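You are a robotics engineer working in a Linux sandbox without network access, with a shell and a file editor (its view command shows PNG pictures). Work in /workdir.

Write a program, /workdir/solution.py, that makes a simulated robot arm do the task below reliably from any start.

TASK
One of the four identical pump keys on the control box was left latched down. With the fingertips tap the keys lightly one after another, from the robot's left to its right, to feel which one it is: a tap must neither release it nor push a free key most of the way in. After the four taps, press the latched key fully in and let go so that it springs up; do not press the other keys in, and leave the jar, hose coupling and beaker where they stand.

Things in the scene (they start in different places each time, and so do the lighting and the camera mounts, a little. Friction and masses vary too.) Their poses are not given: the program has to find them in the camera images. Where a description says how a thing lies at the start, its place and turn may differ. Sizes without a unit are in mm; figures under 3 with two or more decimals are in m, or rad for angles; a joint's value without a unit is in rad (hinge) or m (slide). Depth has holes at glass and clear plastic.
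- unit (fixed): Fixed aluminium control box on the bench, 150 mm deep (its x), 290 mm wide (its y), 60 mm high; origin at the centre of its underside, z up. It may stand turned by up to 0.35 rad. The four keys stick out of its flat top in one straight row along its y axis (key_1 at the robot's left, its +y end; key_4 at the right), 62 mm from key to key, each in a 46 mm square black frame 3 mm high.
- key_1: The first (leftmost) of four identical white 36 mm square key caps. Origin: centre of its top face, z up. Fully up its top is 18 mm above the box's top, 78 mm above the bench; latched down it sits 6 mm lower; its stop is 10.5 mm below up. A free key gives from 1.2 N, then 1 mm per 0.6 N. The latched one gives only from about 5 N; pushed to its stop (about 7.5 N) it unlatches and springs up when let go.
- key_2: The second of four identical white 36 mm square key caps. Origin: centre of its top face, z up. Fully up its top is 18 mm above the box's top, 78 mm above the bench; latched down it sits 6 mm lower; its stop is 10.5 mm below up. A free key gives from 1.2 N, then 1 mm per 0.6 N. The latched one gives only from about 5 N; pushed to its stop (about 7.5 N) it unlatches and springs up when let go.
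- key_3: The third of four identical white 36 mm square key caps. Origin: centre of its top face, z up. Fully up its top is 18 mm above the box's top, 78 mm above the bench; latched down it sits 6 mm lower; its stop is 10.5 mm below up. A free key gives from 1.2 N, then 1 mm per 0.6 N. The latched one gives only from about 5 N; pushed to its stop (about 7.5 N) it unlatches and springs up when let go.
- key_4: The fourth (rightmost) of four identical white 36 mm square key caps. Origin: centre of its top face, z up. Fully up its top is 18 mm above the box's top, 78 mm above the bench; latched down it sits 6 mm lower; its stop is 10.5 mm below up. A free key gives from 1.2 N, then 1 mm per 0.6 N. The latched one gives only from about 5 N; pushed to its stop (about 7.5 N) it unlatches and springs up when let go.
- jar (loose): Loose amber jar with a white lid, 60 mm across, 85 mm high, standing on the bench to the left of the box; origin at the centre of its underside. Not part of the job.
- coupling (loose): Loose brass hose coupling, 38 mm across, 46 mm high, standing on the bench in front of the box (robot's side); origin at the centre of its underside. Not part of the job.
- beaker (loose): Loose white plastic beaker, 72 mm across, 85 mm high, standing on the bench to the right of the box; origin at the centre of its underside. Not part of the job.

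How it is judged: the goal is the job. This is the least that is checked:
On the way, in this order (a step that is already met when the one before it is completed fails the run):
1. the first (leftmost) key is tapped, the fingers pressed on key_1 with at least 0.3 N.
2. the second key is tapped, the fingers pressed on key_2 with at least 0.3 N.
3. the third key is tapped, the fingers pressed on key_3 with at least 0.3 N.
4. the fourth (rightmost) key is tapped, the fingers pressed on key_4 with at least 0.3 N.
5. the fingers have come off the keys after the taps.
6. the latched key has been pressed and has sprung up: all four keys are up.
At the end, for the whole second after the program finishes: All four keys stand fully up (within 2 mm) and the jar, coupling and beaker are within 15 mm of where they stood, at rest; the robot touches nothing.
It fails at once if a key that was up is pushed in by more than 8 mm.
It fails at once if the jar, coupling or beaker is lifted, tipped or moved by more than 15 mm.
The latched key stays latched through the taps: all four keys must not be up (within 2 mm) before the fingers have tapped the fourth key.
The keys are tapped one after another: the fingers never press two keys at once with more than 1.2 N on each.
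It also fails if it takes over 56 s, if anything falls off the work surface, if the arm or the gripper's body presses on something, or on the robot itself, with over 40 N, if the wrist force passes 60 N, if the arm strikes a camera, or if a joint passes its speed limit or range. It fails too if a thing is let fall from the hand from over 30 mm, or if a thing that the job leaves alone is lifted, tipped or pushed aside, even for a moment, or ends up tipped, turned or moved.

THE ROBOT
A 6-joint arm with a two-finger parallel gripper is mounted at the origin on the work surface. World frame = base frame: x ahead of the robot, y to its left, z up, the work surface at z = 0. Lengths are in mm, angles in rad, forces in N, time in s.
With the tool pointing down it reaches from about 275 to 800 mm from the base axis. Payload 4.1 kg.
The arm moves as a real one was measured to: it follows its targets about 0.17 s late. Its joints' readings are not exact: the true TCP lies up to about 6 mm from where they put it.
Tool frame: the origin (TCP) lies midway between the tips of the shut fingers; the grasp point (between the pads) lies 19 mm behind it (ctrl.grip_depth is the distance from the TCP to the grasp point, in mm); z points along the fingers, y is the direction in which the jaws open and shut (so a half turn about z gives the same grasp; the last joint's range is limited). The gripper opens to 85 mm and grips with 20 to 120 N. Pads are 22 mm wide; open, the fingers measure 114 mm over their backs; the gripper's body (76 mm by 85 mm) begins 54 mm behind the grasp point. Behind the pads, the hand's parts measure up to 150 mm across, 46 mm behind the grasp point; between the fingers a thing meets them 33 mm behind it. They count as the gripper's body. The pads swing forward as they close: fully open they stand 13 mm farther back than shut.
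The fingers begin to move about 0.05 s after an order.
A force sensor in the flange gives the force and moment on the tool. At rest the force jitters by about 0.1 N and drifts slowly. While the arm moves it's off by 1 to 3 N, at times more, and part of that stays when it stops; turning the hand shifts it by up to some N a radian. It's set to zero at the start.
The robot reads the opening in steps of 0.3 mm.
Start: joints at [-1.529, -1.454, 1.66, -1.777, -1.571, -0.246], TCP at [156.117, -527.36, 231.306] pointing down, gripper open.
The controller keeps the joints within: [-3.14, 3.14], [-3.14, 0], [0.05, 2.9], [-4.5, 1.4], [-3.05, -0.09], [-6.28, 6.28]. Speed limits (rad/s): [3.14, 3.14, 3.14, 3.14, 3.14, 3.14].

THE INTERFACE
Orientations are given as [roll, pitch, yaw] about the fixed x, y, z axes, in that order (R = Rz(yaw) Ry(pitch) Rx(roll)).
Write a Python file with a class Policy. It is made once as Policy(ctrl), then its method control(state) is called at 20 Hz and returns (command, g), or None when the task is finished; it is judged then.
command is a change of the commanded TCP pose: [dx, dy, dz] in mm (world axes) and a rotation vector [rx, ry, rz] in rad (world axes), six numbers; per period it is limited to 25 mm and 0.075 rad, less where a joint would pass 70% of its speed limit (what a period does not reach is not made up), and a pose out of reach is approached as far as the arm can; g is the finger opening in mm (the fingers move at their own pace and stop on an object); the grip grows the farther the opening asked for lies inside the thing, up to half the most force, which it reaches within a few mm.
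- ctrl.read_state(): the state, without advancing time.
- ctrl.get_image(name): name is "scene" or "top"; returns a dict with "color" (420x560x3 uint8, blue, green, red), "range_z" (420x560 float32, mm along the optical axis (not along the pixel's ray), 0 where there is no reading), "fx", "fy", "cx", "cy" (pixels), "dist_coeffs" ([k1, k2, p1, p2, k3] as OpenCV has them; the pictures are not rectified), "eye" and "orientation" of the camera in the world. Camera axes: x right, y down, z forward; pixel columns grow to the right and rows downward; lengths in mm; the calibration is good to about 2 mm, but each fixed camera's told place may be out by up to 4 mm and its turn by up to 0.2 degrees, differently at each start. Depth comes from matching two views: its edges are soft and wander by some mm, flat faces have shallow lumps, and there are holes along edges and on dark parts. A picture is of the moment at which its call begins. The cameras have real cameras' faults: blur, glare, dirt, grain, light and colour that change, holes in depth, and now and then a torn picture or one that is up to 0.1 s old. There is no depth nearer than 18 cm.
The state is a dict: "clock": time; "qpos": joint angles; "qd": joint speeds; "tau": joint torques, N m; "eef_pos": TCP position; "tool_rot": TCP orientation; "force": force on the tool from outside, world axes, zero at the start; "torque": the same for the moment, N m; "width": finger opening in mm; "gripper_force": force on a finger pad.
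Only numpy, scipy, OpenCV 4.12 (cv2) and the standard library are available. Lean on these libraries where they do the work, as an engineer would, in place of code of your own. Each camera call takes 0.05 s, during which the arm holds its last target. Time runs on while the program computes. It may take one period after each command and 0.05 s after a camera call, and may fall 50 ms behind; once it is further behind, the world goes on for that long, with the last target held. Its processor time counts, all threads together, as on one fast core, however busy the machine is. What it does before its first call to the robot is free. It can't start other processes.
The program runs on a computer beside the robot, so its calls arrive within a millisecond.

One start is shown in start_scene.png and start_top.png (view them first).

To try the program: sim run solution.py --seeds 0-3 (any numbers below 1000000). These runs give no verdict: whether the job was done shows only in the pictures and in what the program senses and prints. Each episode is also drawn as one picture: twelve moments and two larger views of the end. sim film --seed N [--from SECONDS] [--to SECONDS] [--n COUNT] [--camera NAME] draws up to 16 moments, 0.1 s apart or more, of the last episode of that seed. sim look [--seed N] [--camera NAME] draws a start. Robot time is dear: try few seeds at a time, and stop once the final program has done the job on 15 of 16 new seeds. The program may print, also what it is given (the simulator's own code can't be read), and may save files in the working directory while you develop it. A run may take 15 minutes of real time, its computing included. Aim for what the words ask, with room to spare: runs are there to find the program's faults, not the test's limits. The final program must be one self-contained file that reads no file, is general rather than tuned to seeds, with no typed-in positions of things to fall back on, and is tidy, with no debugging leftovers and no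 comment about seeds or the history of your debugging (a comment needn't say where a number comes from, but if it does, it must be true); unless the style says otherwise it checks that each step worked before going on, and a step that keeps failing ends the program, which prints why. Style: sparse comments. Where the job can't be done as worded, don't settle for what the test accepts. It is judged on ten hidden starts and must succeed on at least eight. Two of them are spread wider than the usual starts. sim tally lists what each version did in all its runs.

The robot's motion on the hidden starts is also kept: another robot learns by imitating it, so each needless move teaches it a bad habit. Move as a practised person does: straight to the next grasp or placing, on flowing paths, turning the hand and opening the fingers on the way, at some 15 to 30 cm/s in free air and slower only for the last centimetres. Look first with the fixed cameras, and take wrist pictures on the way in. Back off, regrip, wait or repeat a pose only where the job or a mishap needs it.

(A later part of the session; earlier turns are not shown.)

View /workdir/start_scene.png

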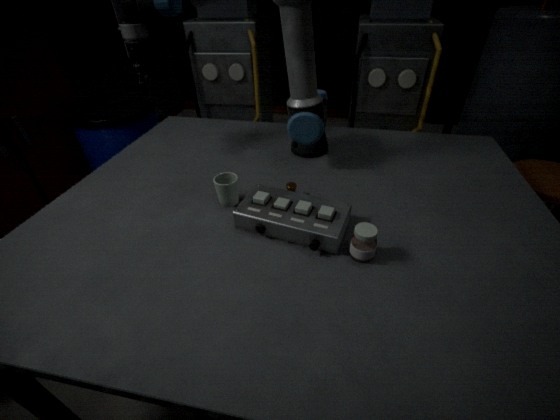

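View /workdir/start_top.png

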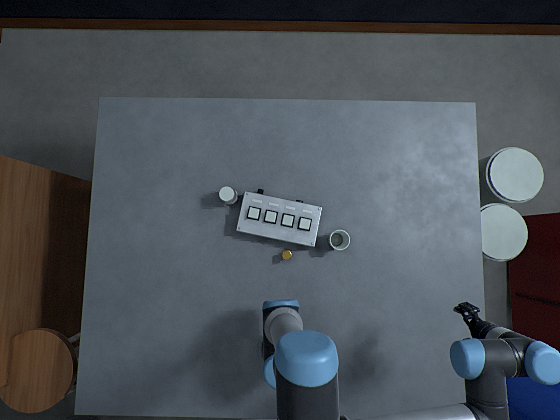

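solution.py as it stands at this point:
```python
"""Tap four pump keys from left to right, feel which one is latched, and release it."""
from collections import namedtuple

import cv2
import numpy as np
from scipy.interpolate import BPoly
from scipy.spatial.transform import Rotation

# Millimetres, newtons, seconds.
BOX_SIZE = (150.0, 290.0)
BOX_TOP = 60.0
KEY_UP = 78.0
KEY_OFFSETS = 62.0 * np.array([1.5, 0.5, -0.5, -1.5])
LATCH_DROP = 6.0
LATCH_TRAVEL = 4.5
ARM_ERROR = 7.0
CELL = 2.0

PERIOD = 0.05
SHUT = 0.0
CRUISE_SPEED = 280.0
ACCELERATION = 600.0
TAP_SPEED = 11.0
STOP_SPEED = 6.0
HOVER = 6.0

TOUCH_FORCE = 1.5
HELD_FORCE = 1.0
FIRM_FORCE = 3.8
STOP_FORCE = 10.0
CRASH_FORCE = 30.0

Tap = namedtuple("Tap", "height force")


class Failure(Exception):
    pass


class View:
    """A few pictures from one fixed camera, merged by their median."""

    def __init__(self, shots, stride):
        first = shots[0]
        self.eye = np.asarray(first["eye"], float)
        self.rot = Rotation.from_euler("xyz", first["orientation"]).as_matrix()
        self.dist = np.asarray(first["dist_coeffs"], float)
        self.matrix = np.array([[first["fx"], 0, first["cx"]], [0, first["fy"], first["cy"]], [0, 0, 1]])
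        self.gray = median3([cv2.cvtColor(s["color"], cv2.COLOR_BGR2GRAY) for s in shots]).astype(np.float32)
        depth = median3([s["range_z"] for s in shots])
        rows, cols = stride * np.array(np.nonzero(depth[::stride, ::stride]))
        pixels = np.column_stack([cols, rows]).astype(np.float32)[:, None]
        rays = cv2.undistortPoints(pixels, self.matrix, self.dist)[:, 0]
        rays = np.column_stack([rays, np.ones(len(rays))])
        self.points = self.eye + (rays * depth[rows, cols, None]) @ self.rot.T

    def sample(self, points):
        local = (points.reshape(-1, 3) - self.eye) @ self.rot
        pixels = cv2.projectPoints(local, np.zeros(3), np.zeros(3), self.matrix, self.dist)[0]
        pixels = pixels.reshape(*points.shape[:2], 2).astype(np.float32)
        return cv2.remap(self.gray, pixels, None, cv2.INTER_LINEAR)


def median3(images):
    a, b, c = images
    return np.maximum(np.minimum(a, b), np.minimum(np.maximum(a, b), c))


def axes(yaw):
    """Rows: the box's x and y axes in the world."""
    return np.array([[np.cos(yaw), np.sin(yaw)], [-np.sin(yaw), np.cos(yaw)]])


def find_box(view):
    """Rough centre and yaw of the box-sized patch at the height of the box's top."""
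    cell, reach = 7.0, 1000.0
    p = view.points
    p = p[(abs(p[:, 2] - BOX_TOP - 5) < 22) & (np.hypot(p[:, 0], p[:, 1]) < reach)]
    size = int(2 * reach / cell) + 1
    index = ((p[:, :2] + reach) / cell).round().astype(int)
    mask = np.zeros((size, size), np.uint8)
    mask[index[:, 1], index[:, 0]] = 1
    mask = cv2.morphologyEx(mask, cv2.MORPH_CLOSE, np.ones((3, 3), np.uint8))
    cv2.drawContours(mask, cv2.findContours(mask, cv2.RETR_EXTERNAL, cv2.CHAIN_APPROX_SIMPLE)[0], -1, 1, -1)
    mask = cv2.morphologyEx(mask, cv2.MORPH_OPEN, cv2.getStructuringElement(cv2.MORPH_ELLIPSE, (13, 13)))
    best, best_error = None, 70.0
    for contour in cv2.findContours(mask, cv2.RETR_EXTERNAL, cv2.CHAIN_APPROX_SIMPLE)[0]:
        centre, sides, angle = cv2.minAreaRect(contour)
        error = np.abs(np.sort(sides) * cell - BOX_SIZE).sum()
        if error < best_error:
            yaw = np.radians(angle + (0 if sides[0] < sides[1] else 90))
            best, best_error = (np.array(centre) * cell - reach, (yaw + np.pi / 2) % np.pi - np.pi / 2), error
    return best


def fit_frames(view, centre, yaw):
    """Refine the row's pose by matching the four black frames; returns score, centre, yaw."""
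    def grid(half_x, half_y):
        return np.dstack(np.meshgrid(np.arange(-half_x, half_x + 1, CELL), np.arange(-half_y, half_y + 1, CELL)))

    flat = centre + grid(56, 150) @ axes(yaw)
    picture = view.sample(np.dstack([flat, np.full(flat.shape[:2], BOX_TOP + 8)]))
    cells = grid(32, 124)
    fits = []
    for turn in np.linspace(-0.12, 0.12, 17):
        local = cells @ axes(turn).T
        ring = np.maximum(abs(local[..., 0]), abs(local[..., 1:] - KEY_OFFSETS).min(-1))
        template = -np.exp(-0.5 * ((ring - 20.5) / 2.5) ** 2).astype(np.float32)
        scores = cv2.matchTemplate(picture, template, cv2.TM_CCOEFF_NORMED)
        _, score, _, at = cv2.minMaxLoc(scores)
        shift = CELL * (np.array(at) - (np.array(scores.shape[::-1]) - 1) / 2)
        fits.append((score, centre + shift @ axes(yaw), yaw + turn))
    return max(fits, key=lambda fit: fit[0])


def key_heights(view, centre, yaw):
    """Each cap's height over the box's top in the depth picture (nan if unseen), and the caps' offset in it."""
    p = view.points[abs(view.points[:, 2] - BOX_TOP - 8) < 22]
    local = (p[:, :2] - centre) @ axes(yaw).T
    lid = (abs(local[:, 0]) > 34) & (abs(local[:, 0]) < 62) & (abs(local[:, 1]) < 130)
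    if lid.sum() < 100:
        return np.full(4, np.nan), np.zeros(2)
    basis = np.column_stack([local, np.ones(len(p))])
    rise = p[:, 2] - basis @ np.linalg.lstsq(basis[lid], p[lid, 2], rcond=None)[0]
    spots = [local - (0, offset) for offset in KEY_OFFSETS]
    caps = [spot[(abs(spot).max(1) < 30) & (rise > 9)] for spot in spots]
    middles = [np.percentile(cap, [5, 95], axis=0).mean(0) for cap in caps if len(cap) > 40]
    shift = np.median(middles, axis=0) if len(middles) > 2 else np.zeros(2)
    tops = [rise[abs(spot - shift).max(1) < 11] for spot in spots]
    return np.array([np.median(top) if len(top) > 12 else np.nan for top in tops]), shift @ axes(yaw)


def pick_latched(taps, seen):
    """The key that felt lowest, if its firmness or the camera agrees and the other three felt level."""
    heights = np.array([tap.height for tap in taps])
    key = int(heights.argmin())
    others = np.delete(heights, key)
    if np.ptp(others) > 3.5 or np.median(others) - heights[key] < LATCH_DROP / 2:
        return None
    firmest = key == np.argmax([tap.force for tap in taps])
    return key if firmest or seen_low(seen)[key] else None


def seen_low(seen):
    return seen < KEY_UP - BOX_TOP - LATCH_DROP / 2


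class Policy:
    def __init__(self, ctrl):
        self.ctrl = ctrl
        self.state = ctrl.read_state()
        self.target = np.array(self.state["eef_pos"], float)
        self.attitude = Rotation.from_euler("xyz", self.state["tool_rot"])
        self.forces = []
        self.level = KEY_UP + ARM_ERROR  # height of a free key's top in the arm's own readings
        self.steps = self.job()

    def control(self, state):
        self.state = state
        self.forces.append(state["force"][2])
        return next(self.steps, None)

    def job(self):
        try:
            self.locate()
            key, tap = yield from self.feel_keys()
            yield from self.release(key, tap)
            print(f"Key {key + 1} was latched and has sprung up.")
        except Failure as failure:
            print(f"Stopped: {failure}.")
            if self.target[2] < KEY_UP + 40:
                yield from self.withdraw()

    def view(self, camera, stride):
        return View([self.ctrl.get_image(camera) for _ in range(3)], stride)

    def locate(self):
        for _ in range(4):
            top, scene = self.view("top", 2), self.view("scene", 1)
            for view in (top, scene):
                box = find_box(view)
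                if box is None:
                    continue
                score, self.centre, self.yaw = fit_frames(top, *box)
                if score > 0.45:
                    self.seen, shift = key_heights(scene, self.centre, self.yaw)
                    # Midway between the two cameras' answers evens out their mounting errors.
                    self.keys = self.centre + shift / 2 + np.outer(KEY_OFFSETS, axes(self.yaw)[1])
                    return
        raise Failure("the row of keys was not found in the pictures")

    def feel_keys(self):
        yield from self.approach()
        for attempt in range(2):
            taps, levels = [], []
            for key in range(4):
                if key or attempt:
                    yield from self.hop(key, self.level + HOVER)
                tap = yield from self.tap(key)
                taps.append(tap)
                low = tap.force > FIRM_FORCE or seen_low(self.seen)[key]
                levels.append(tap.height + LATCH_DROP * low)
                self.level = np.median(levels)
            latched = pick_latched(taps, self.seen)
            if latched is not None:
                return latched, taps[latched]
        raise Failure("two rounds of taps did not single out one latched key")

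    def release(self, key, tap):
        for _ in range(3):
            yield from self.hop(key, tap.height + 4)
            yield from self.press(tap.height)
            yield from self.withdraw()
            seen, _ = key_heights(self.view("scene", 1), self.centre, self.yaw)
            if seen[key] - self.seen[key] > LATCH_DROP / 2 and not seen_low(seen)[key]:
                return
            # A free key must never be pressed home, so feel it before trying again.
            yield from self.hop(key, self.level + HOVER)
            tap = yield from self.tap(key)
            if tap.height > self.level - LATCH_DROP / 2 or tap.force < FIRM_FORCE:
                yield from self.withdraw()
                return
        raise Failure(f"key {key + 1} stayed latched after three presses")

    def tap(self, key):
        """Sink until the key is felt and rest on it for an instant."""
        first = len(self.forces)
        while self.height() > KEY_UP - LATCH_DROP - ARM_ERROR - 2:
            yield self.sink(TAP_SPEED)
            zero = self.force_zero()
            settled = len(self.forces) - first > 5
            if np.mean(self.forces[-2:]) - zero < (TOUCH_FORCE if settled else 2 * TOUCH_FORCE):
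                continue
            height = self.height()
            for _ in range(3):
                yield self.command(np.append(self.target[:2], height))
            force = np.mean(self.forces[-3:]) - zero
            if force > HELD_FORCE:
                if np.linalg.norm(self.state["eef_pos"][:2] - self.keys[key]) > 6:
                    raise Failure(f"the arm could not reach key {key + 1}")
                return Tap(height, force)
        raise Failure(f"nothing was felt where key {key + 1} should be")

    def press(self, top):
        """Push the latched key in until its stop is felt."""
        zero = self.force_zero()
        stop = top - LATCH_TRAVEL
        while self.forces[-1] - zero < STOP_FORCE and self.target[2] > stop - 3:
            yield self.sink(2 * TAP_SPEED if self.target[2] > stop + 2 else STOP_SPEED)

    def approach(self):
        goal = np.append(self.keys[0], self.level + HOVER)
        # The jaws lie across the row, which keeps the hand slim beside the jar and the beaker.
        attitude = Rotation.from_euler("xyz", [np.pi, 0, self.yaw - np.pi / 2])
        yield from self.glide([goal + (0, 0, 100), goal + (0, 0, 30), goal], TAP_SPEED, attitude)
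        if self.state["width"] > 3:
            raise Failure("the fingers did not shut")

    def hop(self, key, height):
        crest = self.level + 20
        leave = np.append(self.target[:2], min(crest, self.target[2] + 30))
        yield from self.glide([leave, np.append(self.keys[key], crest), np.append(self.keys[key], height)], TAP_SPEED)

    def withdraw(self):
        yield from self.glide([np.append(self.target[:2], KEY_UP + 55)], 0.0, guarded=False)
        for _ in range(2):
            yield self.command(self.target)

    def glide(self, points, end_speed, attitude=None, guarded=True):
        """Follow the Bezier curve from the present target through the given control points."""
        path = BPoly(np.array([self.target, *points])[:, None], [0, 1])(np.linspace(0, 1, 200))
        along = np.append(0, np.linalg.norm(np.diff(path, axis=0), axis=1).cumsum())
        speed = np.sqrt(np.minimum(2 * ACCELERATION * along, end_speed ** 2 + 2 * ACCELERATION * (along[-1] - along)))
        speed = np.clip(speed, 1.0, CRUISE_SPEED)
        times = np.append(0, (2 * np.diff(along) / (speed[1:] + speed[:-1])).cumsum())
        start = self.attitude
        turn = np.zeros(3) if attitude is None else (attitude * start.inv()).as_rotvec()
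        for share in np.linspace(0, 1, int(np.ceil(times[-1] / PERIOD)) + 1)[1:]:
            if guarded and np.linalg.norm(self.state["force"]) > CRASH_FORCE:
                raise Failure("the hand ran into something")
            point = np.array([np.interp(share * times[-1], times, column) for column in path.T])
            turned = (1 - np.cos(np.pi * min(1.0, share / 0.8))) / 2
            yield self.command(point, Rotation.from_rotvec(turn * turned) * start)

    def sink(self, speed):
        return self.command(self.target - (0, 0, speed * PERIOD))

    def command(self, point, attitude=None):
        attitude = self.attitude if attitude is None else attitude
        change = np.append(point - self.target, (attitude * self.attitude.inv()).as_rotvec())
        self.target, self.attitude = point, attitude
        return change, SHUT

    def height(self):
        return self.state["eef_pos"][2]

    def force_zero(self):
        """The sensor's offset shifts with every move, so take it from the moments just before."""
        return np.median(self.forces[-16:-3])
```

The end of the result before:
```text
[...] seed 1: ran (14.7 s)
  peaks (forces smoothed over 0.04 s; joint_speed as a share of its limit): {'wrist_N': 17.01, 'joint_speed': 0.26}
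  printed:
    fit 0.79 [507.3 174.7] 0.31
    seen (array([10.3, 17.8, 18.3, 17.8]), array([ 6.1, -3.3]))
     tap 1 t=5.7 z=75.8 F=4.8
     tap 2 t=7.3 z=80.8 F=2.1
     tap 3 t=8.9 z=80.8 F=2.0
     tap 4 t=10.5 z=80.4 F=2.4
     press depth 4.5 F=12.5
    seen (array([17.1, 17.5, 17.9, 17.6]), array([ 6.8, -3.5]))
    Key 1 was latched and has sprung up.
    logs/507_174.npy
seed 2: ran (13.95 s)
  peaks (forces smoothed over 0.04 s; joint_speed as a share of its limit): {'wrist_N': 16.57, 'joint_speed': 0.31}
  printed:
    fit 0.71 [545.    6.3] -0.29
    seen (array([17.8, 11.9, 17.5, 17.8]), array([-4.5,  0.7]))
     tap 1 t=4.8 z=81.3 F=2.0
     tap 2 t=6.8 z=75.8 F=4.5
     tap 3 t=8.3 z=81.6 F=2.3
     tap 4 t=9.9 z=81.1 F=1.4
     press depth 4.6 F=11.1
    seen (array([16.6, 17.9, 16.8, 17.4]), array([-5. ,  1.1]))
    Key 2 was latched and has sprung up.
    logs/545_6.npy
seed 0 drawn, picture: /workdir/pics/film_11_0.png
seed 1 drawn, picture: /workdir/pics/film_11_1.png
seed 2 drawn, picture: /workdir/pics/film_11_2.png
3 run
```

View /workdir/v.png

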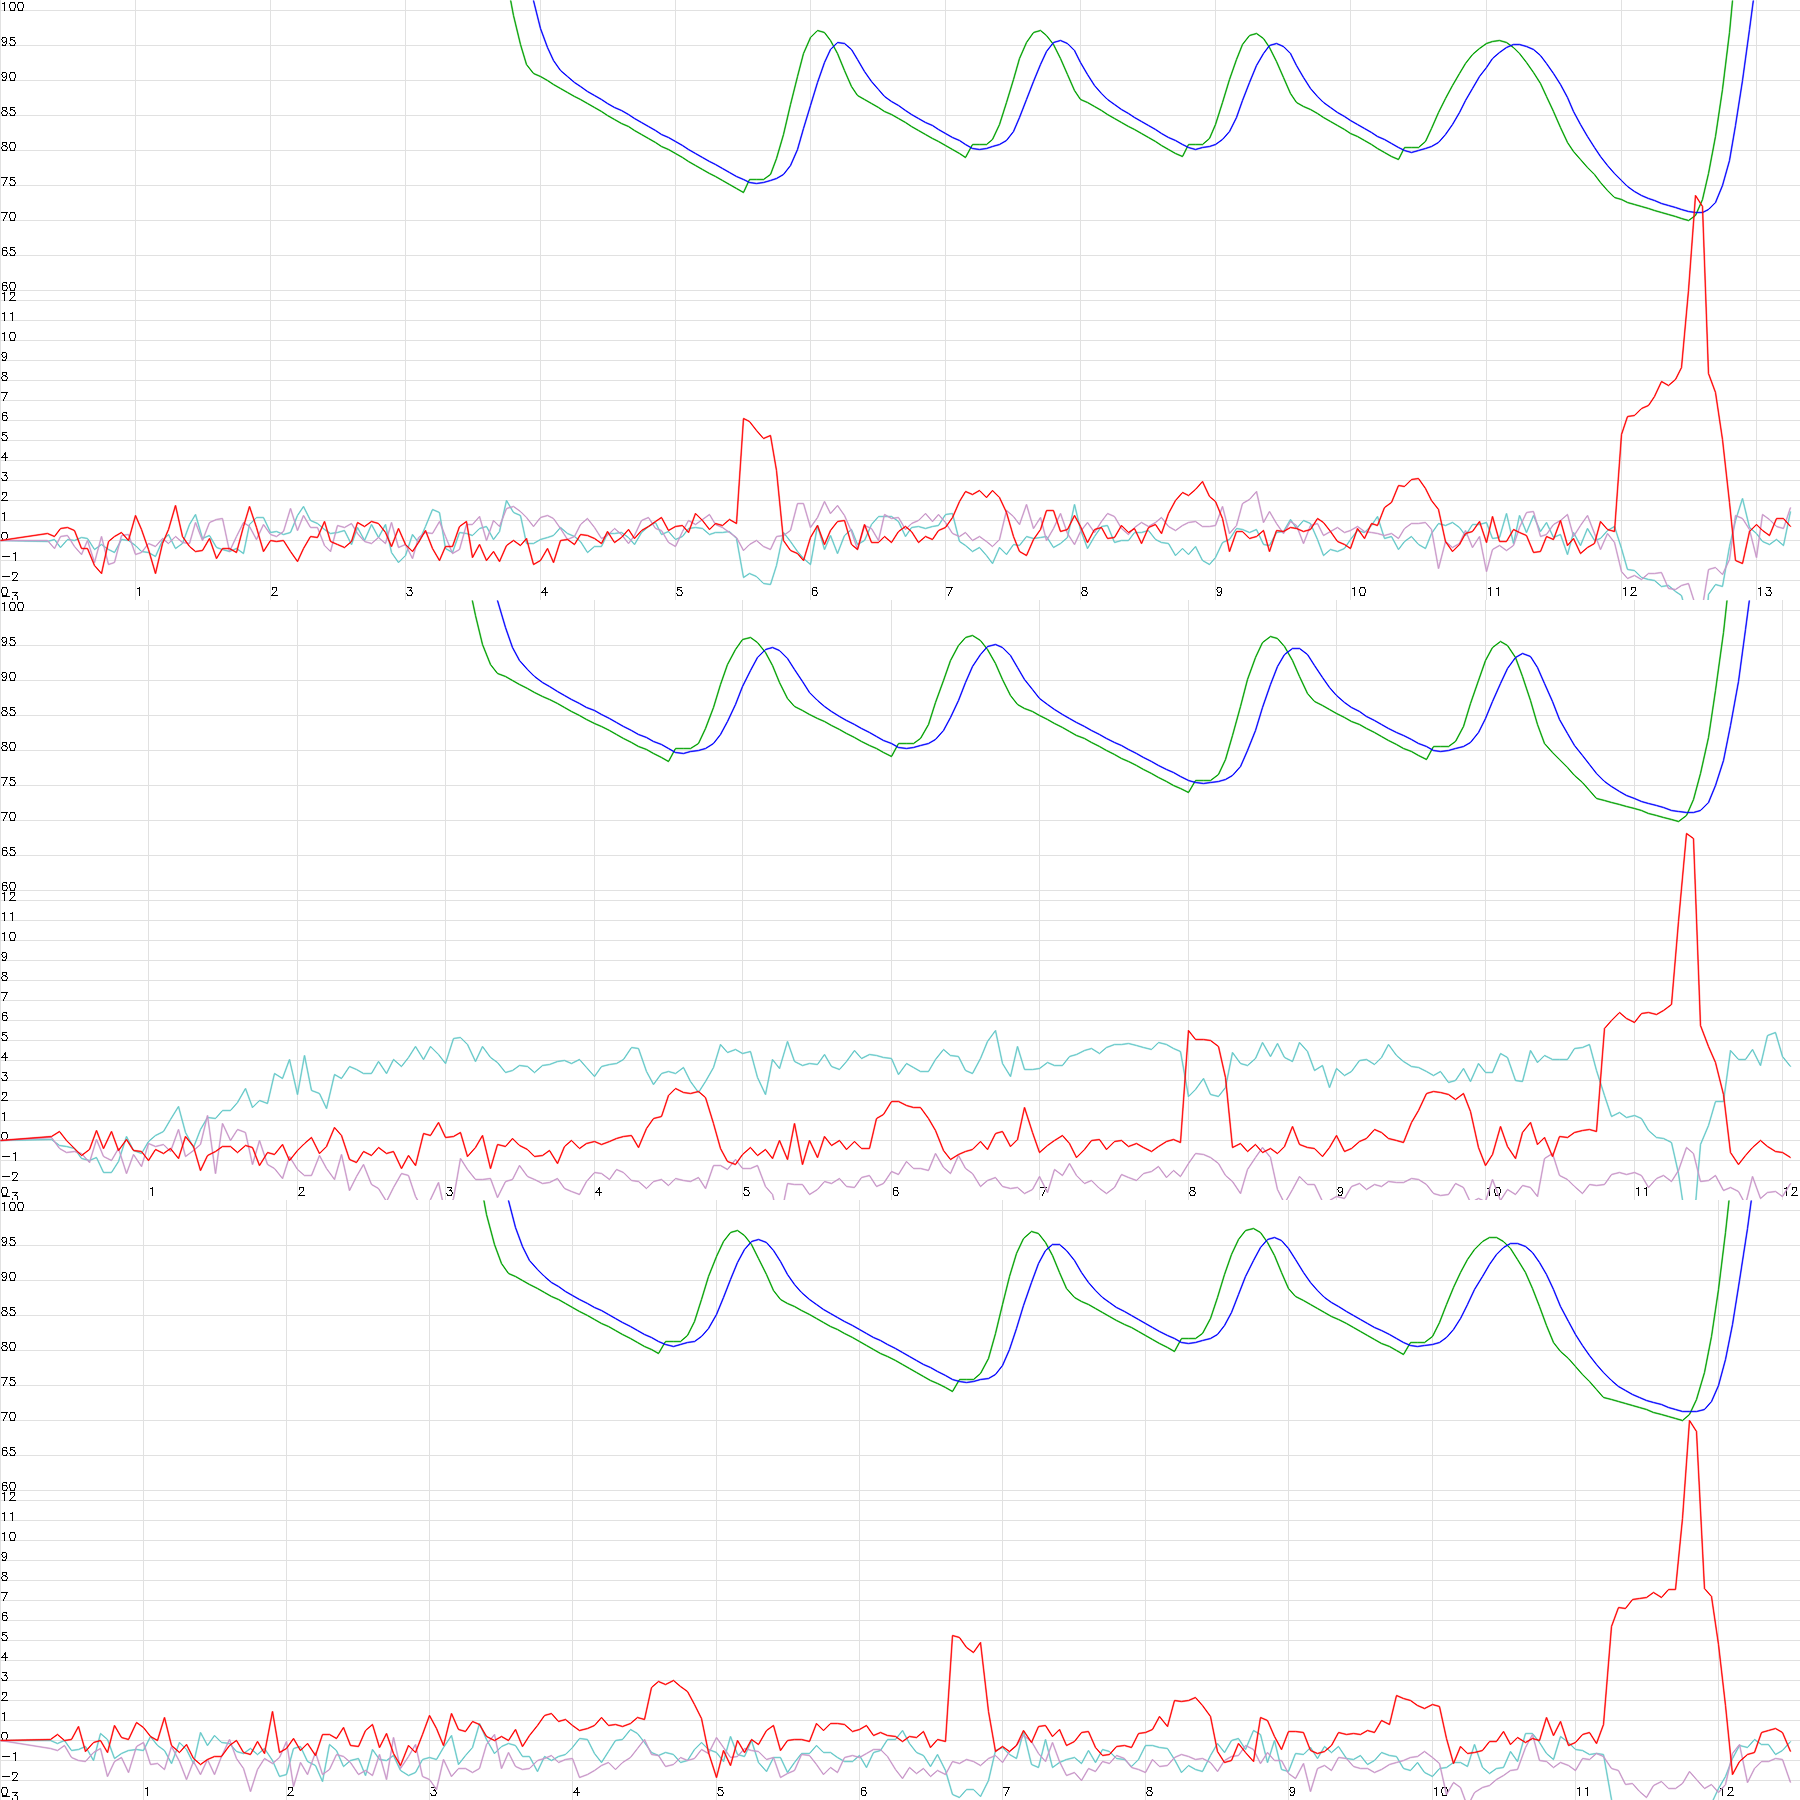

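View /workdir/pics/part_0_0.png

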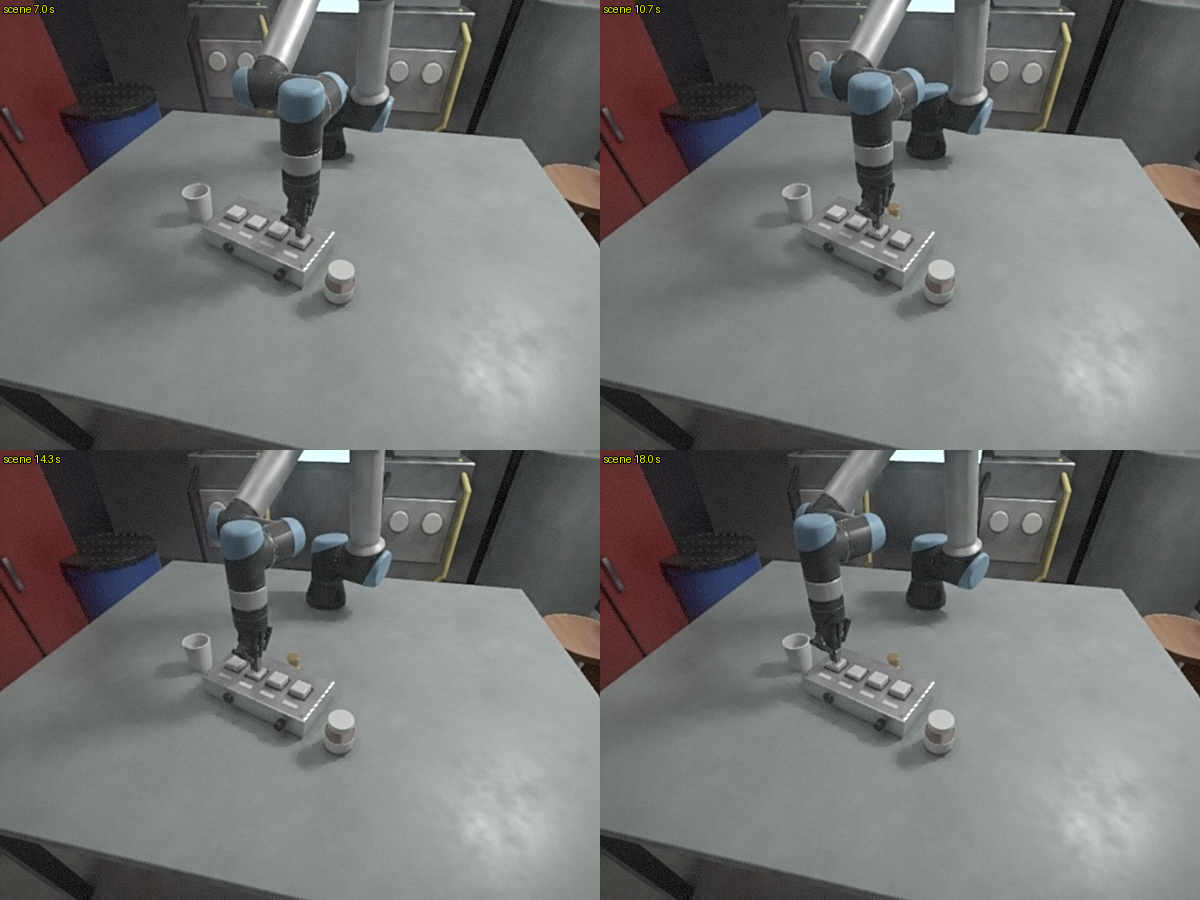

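```bash
cd /workdir; python3 - <<'E'
s=open('solution.py').read()
a=s.index("            for view in (top, scene):");b=s.index('        raise Failure("the row')
s=s[:a]+'''            fits = [fit_frames(top, *box) for box in map(find_box, (top, scene)) if box is not None]
            fits = [fit for fit in fits if fit.score > 0.45]
            if fits:
                _, self.centre, self.yaw = max(fits, key=lambda fit: fit.score)
                self.seen, shift = key_heights(scene, self.centre, self.yaw)
                # Midway between the two cameras' answers evens out their mounting errors.
                self.keys = self.centre + shift / 2 + np.outer(KEY_OFFSETS, axes(self.yaw)[1])
                return
'''+s[b:]
s=s.replace('Tap = named','Fit = namedtuple("Fit", "score centre yaw")\nTap = named')
s=s.replace("fits.append((score, centre + shift @ axes(yaw), yaw + turn))","fits.append(Fit(score, centre + shift @ axes(yaw), yaw + turn))").replace("lambda fit: fit[0]","lambda fit: fit.score")
s=s.replace("black frames; returns score, centre, yaw.","black frames.")
s=s.replace('''            if seen[key] - self.seen[key] > LATCH_DROP / 2 and not seen_low(seen)[key]:
''','''            if seen[key] > np.fmax(HALF_UP, self.seen[key] + 2):
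''')
s=s.replace('''            if tap.height > self.level - LATCH_DROP / 2 or tap.force < FIRM_FORCE:
                yield from self.withdraw()
                return
''','''            if tap.height > self.level - LATCH_DROP / 2:
                yield from self.withdraw()
                return
            if tap.force < FIRM_FORCE:
                raise Failure(f"key {key + 1} feels low but soft, so it is not pressed again")
''')
s=s.replace('''

def seen_low(seen):
    return seen < KEY_UP - BOX_TOP - LATCH_DROP / 2
''','').replace("seen_low(seen)[key]","seen[key] < HALF_UP").replace("seen_low(self.seen)[key]","self.seen[key] < HALF_UP")
s=s.replace("ARM_ERROR = 7.0","HALF_UP = KEY_UP - BOX_TOP - LATCH_DROP / 2\nARM_ERROR = 7.0")
s=s.replace('''            latched = pick''','''            print("Felt:", ", ".join(f"{tap.force:.1f} N at {tap.height:.1f} mm" for tap in taps))
            latched = pick''')
s=s.replace('''self.seen[key] + 2):
                return
''','''self.seen[key] + 2):
                print("Seen heights over the box, before:", self.seen.round(1), "after:", seen.round(1))
                return
''')
open('solution.py','w').write(s)
E
cat > t2.py <<'E'
import solution as S,pickle,glob,numpy as np,cv2,copy
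from scipy.spatial.transform import Rotation
np.set_printoptions(precision=1,suppress=True)
rng=np.random.default_rng(0)
class C:
    def __init__(s,d,f): s.d=d;s.f=f;s.i=0
    def read_state(s): return s.d['state']
    def get_image(s,n): s.i+=1;return s.f(n,copy.deepcopy(s.d[n][s.i%5]))
def same(n,i): return i
def notop(n,i):
    if n=='top': i['range_z'][:]=0
    return i
def noscene(n,i):
    if n=='scene': i['range_z'][:]=0
    return i
def dark(n,i):
    i['color']=np.clip(cv2.GaussianBlur(i['color'],(0,0),1.)*.3+rng.normal(0,5,i['color'].shape),0,255).astype(np.uint8);return i
def glare(n,i):
    i['color']=np.clip(i['color']*2.+30,0,255).astype(np.uint8);return i
def holes(n,i):
    r=np.random.default_rng(1)
    for _ in range(150): cv2.circle(i['range_z'],(int(r.integers(560)),int(r.integers(420))),9,0,-1)
    return i
def turn(n,i):
    R=Rotation.from_euler('z',.3);i['eye']=R.apply(i['eye']);i['orientation']=(R*Rotation.from_euler('xyz',i['orientation'])).as_euler('xyz');return i
for f in sorted(glob.glob('data/*')):
    d=pickle.load(open(f,'rb'));out=[]
    for g in(same,notop,noscene,dark,glare,holes,turn):
        p=S.Policy(C(d,g))
        try: p.locate()
        except S.Failure: out.append(g.__name__+' FAIL');continue
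        k=p.keys
        if g is same: k0=k
        if g is turn: k=k@S.axes(.3).T
        out.append('%s %.1f'%(g.__name__,np.linalg.norm(k-k0,axis=1).max()))
    print(out)
E
python3 t2.py; sim run solution.py --seeds 100-103
```

```text
seed 100: ran (14.15 s)
  peaks (forces smoothed over 0.04 s; joint_speed as a share of its limit): {'wrist_N': 19.3, 'joint_speed': 0.33}
  printed:
    Felt: 2.2 N at 81.3 mm, 2.5 N at 80.8 mm, 5.3 N at 75.2 mm, 2.7 N at 79.6 mm
    Seen heights over the box, before: [18.9 17.3 12.9 18.9] after: [18.6 17.3 18.  18.2]
    Key 3 was latched and has sprung up.
seed 101: ran (13.4 s, 0.05 s of it while the program computed)
  peaks (forces smoothed over 0.04 s; joint_speed as a share of its limit): {'wrist_N': 19.84, 'joint_speed': 0.24}
  printed:
    Felt: 1.9 N at 80.7 mm, 2.4 N at 80.8 mm, 5.8 N at 75.9 mm, 2.0 N at 80.4 mm
    Seen heights over the box, before: [19.  16.6 11.6 16.8] after: [18.6 17.  17.7 17.4]
    Key 3 was latched and has sprung up.
seed 102: ran (13.2 s)
  peaks (forces smoothed over 0.04 s; joint_speed as a share of its limit): {'wrist_N': 21.37, 'joint_speed': 0.29}
  printed:
    Felt: 2.0 N at 80.7 mm, 1.4 N at 80.8 mm, 2.2 N at 80.8 mm, 4.7 N at 74.9 mm
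    Seen heights over the box, before: [17.8 17.5 16.7 12.3] after: [16.6 17.5 16.2 17.4]
    Key 4 was latched and has sprung up.
seed 103: ran (12.86 s, 0.06 s of it while the program computed)
  peaks (forces smoothed over 0.04 s; joint_speed as a share of its limit): {'wrist_N': 21.3, 'joint_speed': 0.22}
  printed:
    Felt: 2.0 N at 79.6 mm, 2.3 N at 80.2 mm, 2.4 N at 80.6 mm, 5.4 N at 75.5 mm
    Seen heights over the box, before: [18.7 17.8 17.2 11.6] after: [17.5 18.  16.6 17. ]
    Key 4 was latched and has sprung up.
seed 100 drawn, picture: /workdir/pics/film_15_100.png
seed 101 drawn, picture: /workdir/pics/film_15_101.png
seed 102 drawn, picture: /workdir/pics/film_15_102.png
seed 103 drawn, picture: /workdir/pics/film_15_103.png
4 run
Traceback (most recent call last):
  File "/workdir/t2.py", line 30, in <module>
    try: p.locate()
         ~~~~~~~~^^
  File "/workdir/solution.py", line 177, in locate
    top, scene = self.view("top", 2), self.view("scene", 1)
                 ~~~~~~~~~^^^^^^^^^^
  File "/workdir/solution.py", line 173, in view
    return View([self.ctrl.get_image(camera) for _ in range(3)], stride)
  File "/workdir/solution.py", line 55, in __init__
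    rays = cv2.undistortPoints(pixels, self.matrix, self.dist)[:, 0]
           ~~~~~~~~~~~~~~~~~~~^^^^^^^^^^^^^^^^^^^^^^^^^^^^^^^^
cv2.error: OpenCV(4.12.0) /io/opencv/modules/calib3d/src/undistort.dispatch.cpp:347: error: (-215:Assertion failed) CV_IS_MAT(_src) && CV_IS_MAT(_dst) && (_src->rows == 1 || _src->cols == 1) && (_dst->rows == 1 || _dst->cols == 1) && _src->cols + _src->rows - 1 == _dst->rows + _dst->cols - 1 && (CV_MAT_TYPE(_src->type) == CV_32FC2 || CV_MAT_TYPE(_src->type) == CV_64FC2) && (CV_MAT_TYPE(_dst->type) == CV_32FC2 || CV_MAT_TYPE(_dst->type) == CV_64FC2) in function 'cvUndistortPointsInternal'
```

```bash
cd /workdir; python3 - <<'E'
s=open('solution.py').read()
s=s.replace("rows, cols = stride * np.array(np.nonzero(depth[::stride, ::stride]))","rows, cols = np.mgrid[:depth.shape[0]:stride, :depth.shape[1]:stride].reshape(2, -1)")
s=s.replace("        self.points = self.eye + (rays * depth[rows, cols, None]) @ self.rot.T","        local = rays * depth[rows, cols, None]\n        self.points = self.eye + local[local[:, 2] > 0] @ self.rot.T")
open('solution.py','w').write(s)
E
python3 t2.py
```

View /workdir/pics/film_15_102.png

```text
['same 0.0', 'notop 0.0', 'noscene 3.7', 'dark 1.0', 'glare 0.8', 'holes 0.9', 'turn 1.0']
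['same 0.0', 'notop 0.0', 'noscene 1.8', 'dark 1.6', 'glare 0.0', 'holes 0.7', 'turn 0.6']
['same 0.0', 'notop 0.8', 'noscene 3.7', 'dark 1.6', 'glare 0.0', 'holes 0.6', 'turn 0.6']
['same 0.0', 'notop 0.0', 'noscene 2.3', 'dark 0.0', 'glare 0.0', 'holes 1.0', 'turn 1.1']
['same 0.0', 'notop 0.0', 'noscene 2.2', 'dark 0.0', 'glare 1.1', 'holes 1.3', 'turn 0.2']
['same 0.0', 'notop 0.0', 'noscene 2.0', 'dark 0.0', 'glare 0.0', 'holes 1.6', 'turn 1.0']
```

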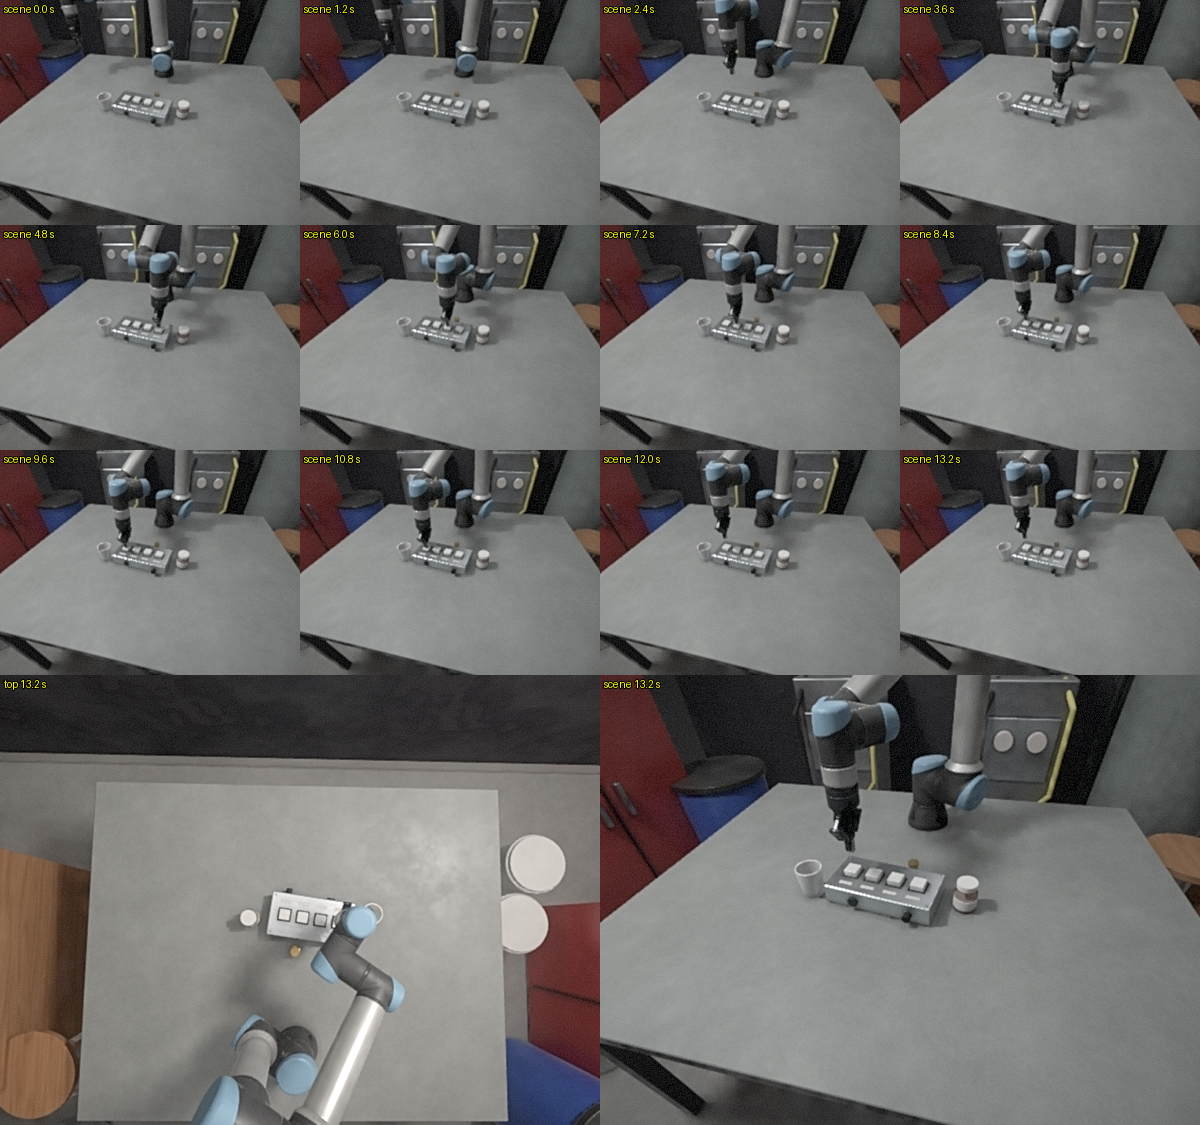

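```bash
cd /workdir; python3 - <<'E'
s=open('solution.py').read()
s=s.replace("""else STOP_SPEED)
""","""else STOP_SPEED)
        yield self.hold(self.height())
""")
s=s.replace("yield self.command(np.append(self.target[:2], height))","yield self.hold(height)")
s=s.replace("""    def command(self""","""    def hold(self, height):
        return self.command(np.append(self.target[:2], height))

    def command(self""")
open('solution.py','w').write(s)
E
sim run solution.py --seeds 200-207 | grep -v drawn
```

```text
seed 200: ran (14.05 s)
  peaks (forces smoothed over 0.04 s; joint_speed as a share of its limit): {'wrist_N': 15.18, 'joint_speed': 0.29}
  printed:
    Felt: 2.0 N at 80.8 mm, 2.1 N at 80.0 mm, 4.9 N at 76.6 mm, 2.3 N at 81.0 mm
    Seen heights over the box, before: [18.7 18.6 12.4 16.7] after: [18.  18.9 17.9 16.1]
    Key 3 was latched and has sprung up.
seed 201: ran (14.5 s)
  peaks (forces smoothed over 0.04 s; joint_speed as a share of its limit): {'wrist_N': 16.11, 'joint_speed': 0.25}
  printed:
    Felt: 1.4 N at 81.8 mm, 4.7 N at 76.5 mm, 2.1 N at 80.7 mm, 2.6 N at 81.4 mm
    Seen heights over the box, before: [16.8 12.9 18.7 18.7] after: [16.9 18.6 18.4 17.4]
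    Key 2 was latched and has sprung up.
seed 202: ran (12.9 s)
  peaks (forces smoothed over 0.04 s; joint_speed as a share of its limit): {'wrist_N': 16.49, 'joint_speed': 0.24}
  printed:
    Felt: 2.1 N at 80.1 mm, 2.0 N at 80.8 mm, 2.4 N at 80.5 mm, 5.1 N at 75.6 mm
    Seen heights over the box, before: [17.9 17.3 17.2 12.8] after: [18.4 17.2 17.5 18.9]
    Key 4 was latched and has sprung up.
seed 203: ran (14.6 s)
  peaks (forces smoothed over 0.04 s; joint_speed as a share of its limit): {'wrist_N': 14.4, 'joint_speed': 0.29}
  printed:
    Felt: 5.1 N at 76.4 mm, 1.9 N at 81.5 mm, 2.3 N at 81.5 mm, 2.4 N at 81.1 mm
    Seen heights over the box, before: [12.  18.4 17.5 18.3] after: [17.  17.9 17.4 18.6]
    Key 1 was latched and has sprung up.
seed 204: ran (13.95 s)
  peaks (forces smoothed over 0.04 s; joint_speed as a share of its limit): {'wrist_N': 17.66, 'joint_speed': 0.29}
  printed:
    Felt: 2.4 N at 81.8 mm, 2.3 N at 81.4 mm, 5.2 N at 76.2 mm, 1.8 N at 81.4 mm
    Seen heights over the box, before: [17.6 17.9 11.8 18.4] after: [17.4 17.1 17.7 17.7]
    Key 3 was latched and has sprung up.
seed 205: ran (14.1 s)
  peaks (forces smoothed over 0.04 s; joint_speed as a share of its limit): {'wrist_N': 13.41, 'joint_speed': 0.27}
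  printed:
    Felt: 2.0 N at 82.4 mm, 4.1 N at 77.0 mm, 1.9 N at 82.3 mm, 2.4 N at 82.0 mm
    Seen heights over the box, before: [18.  11.7 18.1 17.6] after: [18.  17.4 17.4 17.3]
    Key 2 was latched and has sprung up.
seed 206: ran (13.7 s)
  peaks (forces smoothed over 0.04 s; joint_speed as a share of its limit): {'wrist_N': 15.76, 'joint_speed': 0.29}
  printed:
    Felt: 2.2 N at 80.7 mm, 2.2 N at 81.4 mm, 1.8 N at 81.2 mm, 4.5 N at 75.7 mm
    Seen heights over the box, before: [17.7 18.3 18.1 11.6] after: [17.7 18.4 18.4 18.2]
    Key 4 was latched and has sprung up.
seed 207: ran (13.75 s)
  peaks (forces smoothed over 0.04 s; joint_speed as a share of its limit): {'wrist_N': 15.4, 'joint_speed': 0.24}
  printed:
    Felt: 1.6 N at 81.8 mm, 1.8 N at 82.0 mm, 5.0 N at 76.5 mm, 1.9 N at 82.1 mm
    Seen heights over the box, before: [16.8 18.  12.5 19.1] after: [16.3 17.8 18.7 18.5]
    Key 3 was latched and has sprung up.
8 run
```

```bash
cd /workdir; sim run solution.py --seeds 208-215 | grep -v drawn; sim tally; python3 - <<'E'
import cv2,glob,numpy as np
ims=[]
for s in range(200,216):
    im=cv2.imread(sorted(glob.glob(f'pics/film_*_{s}.png'))[-1])
    a=cv2.resize(im[35:185,40:260],None,fx=1.2,fy=1.2);b=cv2.resize(im[485:635,940:1160],None,fx=1.2,fy=1.2)
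    ims.append(np.hstack([a,b]))
ims+= [np.zeros_like(ims[0])]*2
cv2.imwrite('v.png',np.vstack([np.hstack(ims[i:i+3]) for i in range(0,18,3)]))
E
cat solution.py | sed -n 135,260p
```

View /workdir/v.png

```text
seed 208: ran (13.9 s)
  peaks (forces smoothed over 0.04 s; joint_speed as a share of its limit): {'wrist_N': 15.88, 'joint_speed': 0.25}
  printed:
    Felt: 2.1 N at 81.8 mm, 1.8 N at 82.0 mm, 2.3 N at 81.5 mm, 4.7 N at 76.5 mm
    Seen heights over the box, before: [17.4 17.9 19.3 12. ] after: [18.2 17.7 18.7 17.4]
    Key 4 was latched and has sprung up.
seed 209: ran (14.15 s)
  peaks (forces smoothed over 0.04 s; joint_speed as a share of its limit): {'wrist_N': 17.46, 'joint_speed': 0.31}
  printed:
    Felt: 4.7 N at 76.4 mm, 2.4 N at 81.4 mm, 2.6 N at 81.5 mm, 2.1 N at 81.6 mm
    Seen heights over the box, before: [12.  16.9 17.2 16.9] after: [16.9 16.4 16.9 16.7]
    Key 1 was latched and has sprung up.
seed 210: ran (13.8 s)
  peaks (forces smoothed over 0.04 s; joint_speed as a share of its limit): {'wrist_N': 16.74, 'joint_speed': 0.23}
  printed:
    Felt: 2.4 N at 80.8 mm, 2.2 N at 81.5 mm, 5.4 N at 76.5 mm, 2.3 N at 81.7 mm
    Seen heights over the box, before: [17.8 18.  11.3 18.1] after: [17.6 18.5 17.2 17.4]
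    Key 3 was latched and has sprung up.
seed 211: ran (14.0 s)
  peaks (forces smoothed over 0.04 s; joint_speed as a share of its limit): {'wrist_N': 15.46, 'joint_speed': 0.23}
  printed:
    Felt: 2.3 N at 80.8 mm, 5.2 N at 76.5 mm, 1.4 N at 81.8 mm, 2.4 N at 81.9 mm
    Seen heights over the box, before: [18.1 11.5 18.1 18.7] after: [17.6 16.9 17.7 17.9]
    Key 2 was latched and has sprung up.
seed 212: ran (13.6 s)
  peaks (forces smoothed over 0.04 s; joint_speed as a share of its limit): {'wrist_N': 15.13, 'joint_speed': 0.22}
  printed:
    Felt: 1.9 N at 80.2 mm, 2.4 N at 81.4 mm, 1.9 N at 81.5 mm, 5.1 N at 76.5 mm
    Seen heights over the box, before: [17.9 17.9 17.5 11.3] after: [18.1 17.5 17.1 16.4]
    Key 4 was latched and has sprung up.
seed 213: ran (14.05 s)
  peaks (forces smoothed over 0.04 s; joint_speed as a share of its limit): {'wrist_N': 19.27, 'joint_speed': 0.29}
  printed:
    Felt: 1.6 N at 80.7 mm, 5.4 N at 75.3 mm, 2.2 N at 80.0 mm, 2.4 N at 80.8 mm
    Seen heights over the box, before: [17.9 11.7 17.9 18.4] after: [18.  17.8 17.6 17.5]
    Key 2 was latched and has sprung up.
seed 214: ran (13.65 s)
  peaks (forces smoothed over 0.04 s; joint_speed as a share of its limit): {'wrist_N': 18.0, 'joint_speed': 0.24}
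  printed:
    Felt: 1.8 N at 80.7 mm, 2.3 N at 79.8 mm, 2.2 N at 80.4 mm, 5.5 N at 76.0 mm
    Seen heights over the box, before: [17.8 18.4 18.5 12.8] after: [18.3 18.6 19.  18. ]
    Key 4 was latched and has sprung up.
seed 215: ran (14.0 s)
  peaks (forces smoothed over 0.04 s; joint_speed as a share of its limit): {'wrist_N': 17.08, 'joint_speed': 0.21}
  printed:
    Felt: 2.5 N at 81.8 mm, 2.4 N at 80.3 mm, 5.2 N at 76.4 mm, 2.0 N at 80.9 mm
    Seen heights over the box, before: [18.2 18.7 10.9 18.9] after: [18.1 18.9 16.8 18.8]
    Key 3 was latched and has sprung up.
8 run
version 1, grab.py: 6 runs, on seeds 0-5; peak wrist force 0 N, highest fall 0 mm, largest shift of a thing to be left alone 0 mm
version 2, exp.py: 2 runs, on seeds 0-1; peak wrist force 5 N, highest fall 0 mm, largest shift of a thing to be left alone 0 mm
version 3, dbg.py: 3 runs, on seeds 0-2; peak wrist force 17 N, highest fall 0 mm, largest shift of a thing to be left alone 0 mm
version 4, solution.py: 4 runs, on seeds 100-103; peak wrist force 21 N, highest fall 0 mm, largest shift of a thing to be left alone 0 mm
version 5, solution.py as it stands: 16 runs, on seeds 200-215; peak wrist force 19 N, highest fall 0 mm, largest shift of a thing to be left alone 0 mm

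def pick_latched(taps, seen):
    """The key that felt lowest, if its firmness or the camera agrees and the other three felt level."""
    heights = np.array([tap.height for tap in taps])
    key = int(heights.argmin())
    others = np.delete(heights, key)
    if np.ptp(others) > 3.5 or np.median(others) - heights[key] < LATCH_DROP / 2:
        return None
    firmest = key == np.argmax([tap.force for tap in taps])
    return key if firmest or seen[key] < HALF_UP else None


class Policy:
    def __init__(self, ctrl):
        self.ctrl = ctrl
        self.state = ctrl.read_state()
        self.target = np.array(self.state["eef_pos"], float)
        self.attitude = Rotation.from_euler("xyz", self.state["tool_rot"])
        self.forces = []
        self.level = KEY_UP + ARM_ERROR  # height of a free key's top in the arm's own readings
        self.steps = self.job()

    def control(self, state):
        self.state = state
        self.forces.append(state["force"][2])
        return next(self.steps, None)

    def job(self):
        try:
            self.locate()
            key, tap = yield from self.feel_keys()
            yield from self.release(key, tap)
            print(f"Key {key + 1} was latched and has sprung up.")
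        except Failure as failure:
            print(f"Stopped: {failure}.")
            if self.target[2] < KEY_UP + 40:
                yield from self.withdraw()

    def view(self, camera, stride):
        return View([self.ctrl.get_image(camera) for _ in range(3)], stride)

    def locate(self):
        for _ in range(4):
            top, scene = self.view("top", 2), self.view("scene", 1)
            fits = [fit_frames(top, *box) for box in map(find_box, (top, scene)) if box is not None]
            fits = [fit for fit in fits if fit.score > 0.45]
            if fits:
                _, self.centre, self.yaw = max(fits, key=lambda fit: fit.score)
                self.seen, shift = key_heights(scene, self.centre, self.yaw)
                # Midway between the two cameras' answers evens out their mounting errors.
                self.keys = self.centre + shift / 2 + np.outer(KEY_OFFSETS, axes(self.yaw)[1])
                return
        raise Failure("the row of keys was not found in the pictures")

    def feel_keys(self):
        yield from self.approach()
        for attempt in range(2):
            taps, levels = [], []
            for key in range(4):
                if key or attempt:
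                    yield from self.hop(key, self.level + HOVER)
                tap = yield from self.tap(key)
                taps.append(tap)
                low = tap.force > FIRM_FORCE or self.seen[key] < HALF_UP
                levels.append(tap.height + LATCH_DROP * low)
                self.level = np.median(levels)
            print("Felt:", ", ".join(f"{tap.force:.1f} N at {tap.height:.1f} mm" for tap in taps))
            latched = pick_latched(taps, self.seen)
            if latched is not None:
                return latched, taps[latched]
        raise Failure("two rounds of taps did not single out one latched key")

    def release(self, key, tap):
        for _ in range(3):
            yield from self.hop(key, tap.height + 4)
            yield from self.press(tap.height)
            yield from self.withdraw()
            seen, _ = key_heights(self.view("scene", 1), self.centre, self.yaw)
            if seen[key] > np.fmax(HALF_UP, self.seen[key] + 2):
                print("Seen heights over the box, before:", self.seen.round(1), "after:", seen.round(1))
                return
            # A free key must never be pressed home, so feel it before trying again.
            yield from self.hop(key, self.level + HOVER)
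            tap = yield from self.tap(key)
            if tap.height > self.level - LATCH_DROP / 2:
                yield from self.withdraw()
                return
            if tap.force < FIRM_FORCE:
                raise Failure(f"key {key + 1} feels low but soft, so it is not pressed again")
        raise Failure(f"key {key + 1} stayed latched after three presses")

    def tap(self, key):
        """Sink until the key is felt and rest on it for an instant."""
        first = len(self.forces)
        while self.height() > KEY_UP - LATCH_DROP - ARM_ERROR - 2:
            yield self.sink(TAP_SPEED)
            zero = self.force_zero()
            settled = len(self.forces) - first > 5
            if np.mean(self.forces[-2:]) - zero < (TOUCH_FORCE if settled else 2 * TOUCH_FORCE):
                continue
            height = self.height()
            for _ in range(3):
                yield self.hold(height)
            force = np.mean(self.forces[-3:]) - zero
            if force > HELD_FORCE:
                if np.linalg.norm(self.state["eef_pos"][:2] - self.keys[key]) > 6:
                    raise Failure(f"the arm could not reach key {key + 1}")
                return Tap(height, force)
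        raise Failure(f"nothing was felt where key {key + 1} should be")

    def press(self, top):
        """Push the latched key in until its stop is felt."""
        zero = self.force_zero()
        stop = top - LATCH_TRAVEL
        while self.forces[-1] - zero < STOP_FORCE and self.target[2] > stop - 3:
            yield self.sink(2 * TAP_SPEED if self.target[2] > stop + 2 else STOP_SPEED)
        yield self.hold(self.height())

    def approach(self):
        goal = np.append(self.keys[0], self.level + HOVER)
        # The jaws lie across the row, which keeps the hand slim beside the jar and the beaker.
        attitude = Rotation.from_euler("xyz", [np.pi, 0, self.yaw - np.pi / 2])
        yield from self.glide([goal + (0, 0, 100), goal + (0, 0, 30), goal], TAP_SPEED, attitude)
        if self.state["width"] > 3:
            raise Failure("the fingers did not shut")
```

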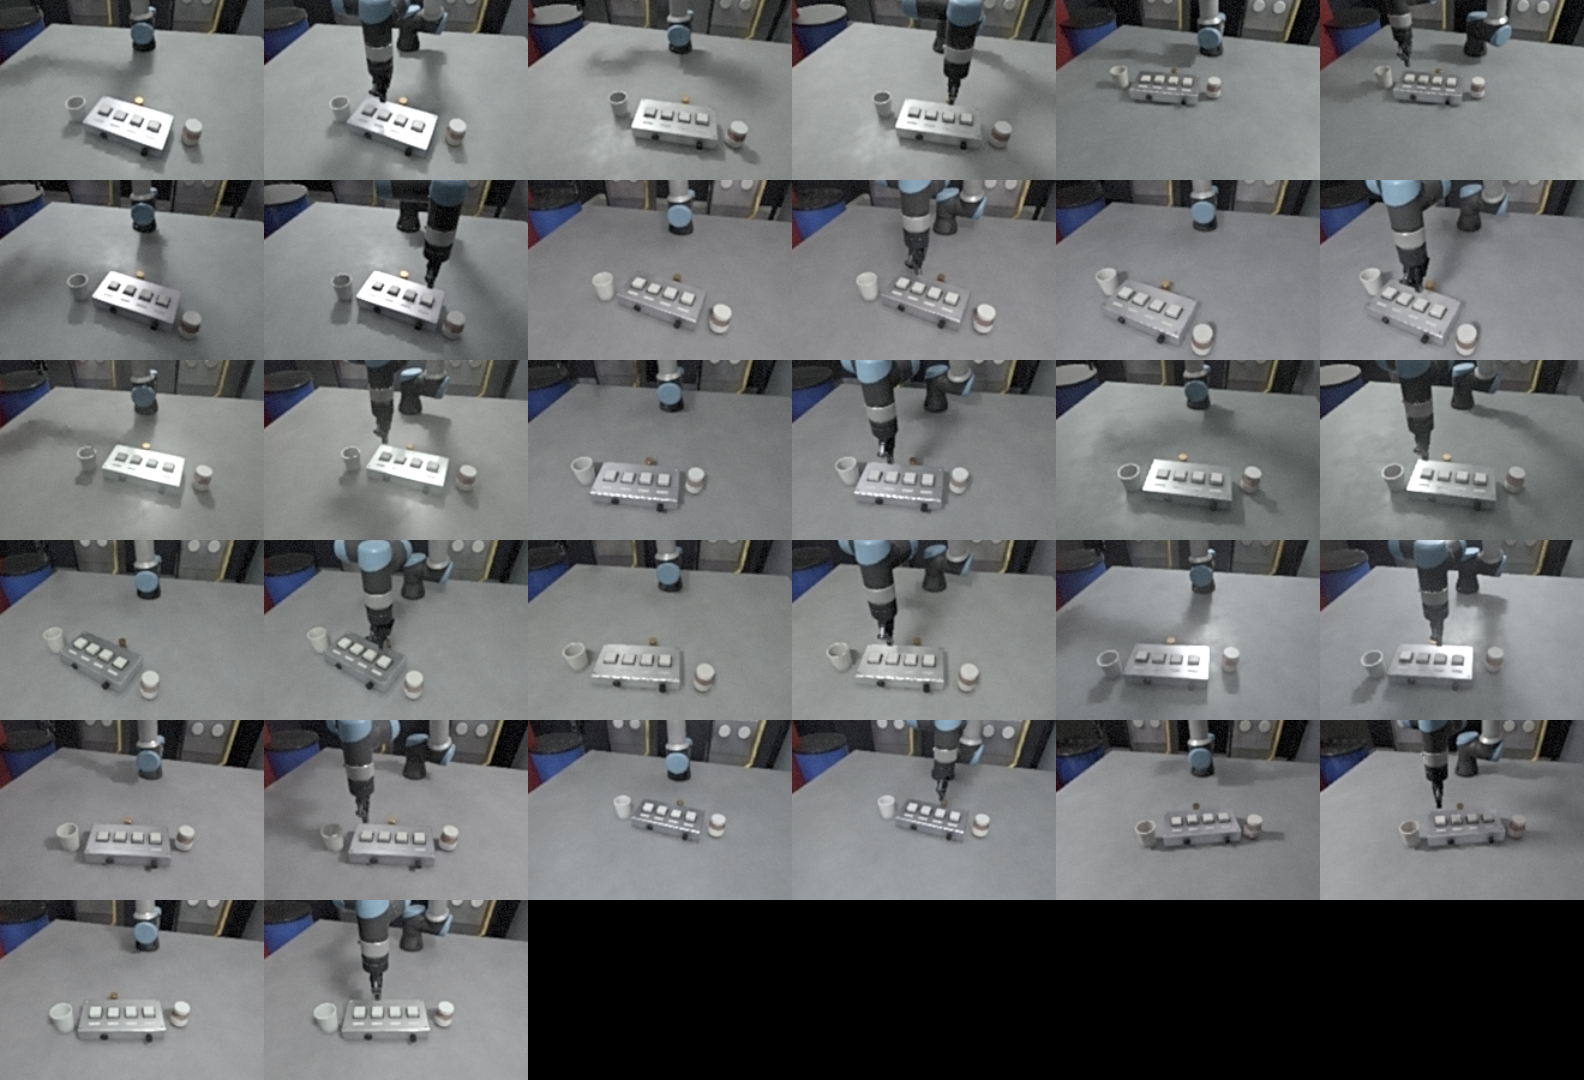

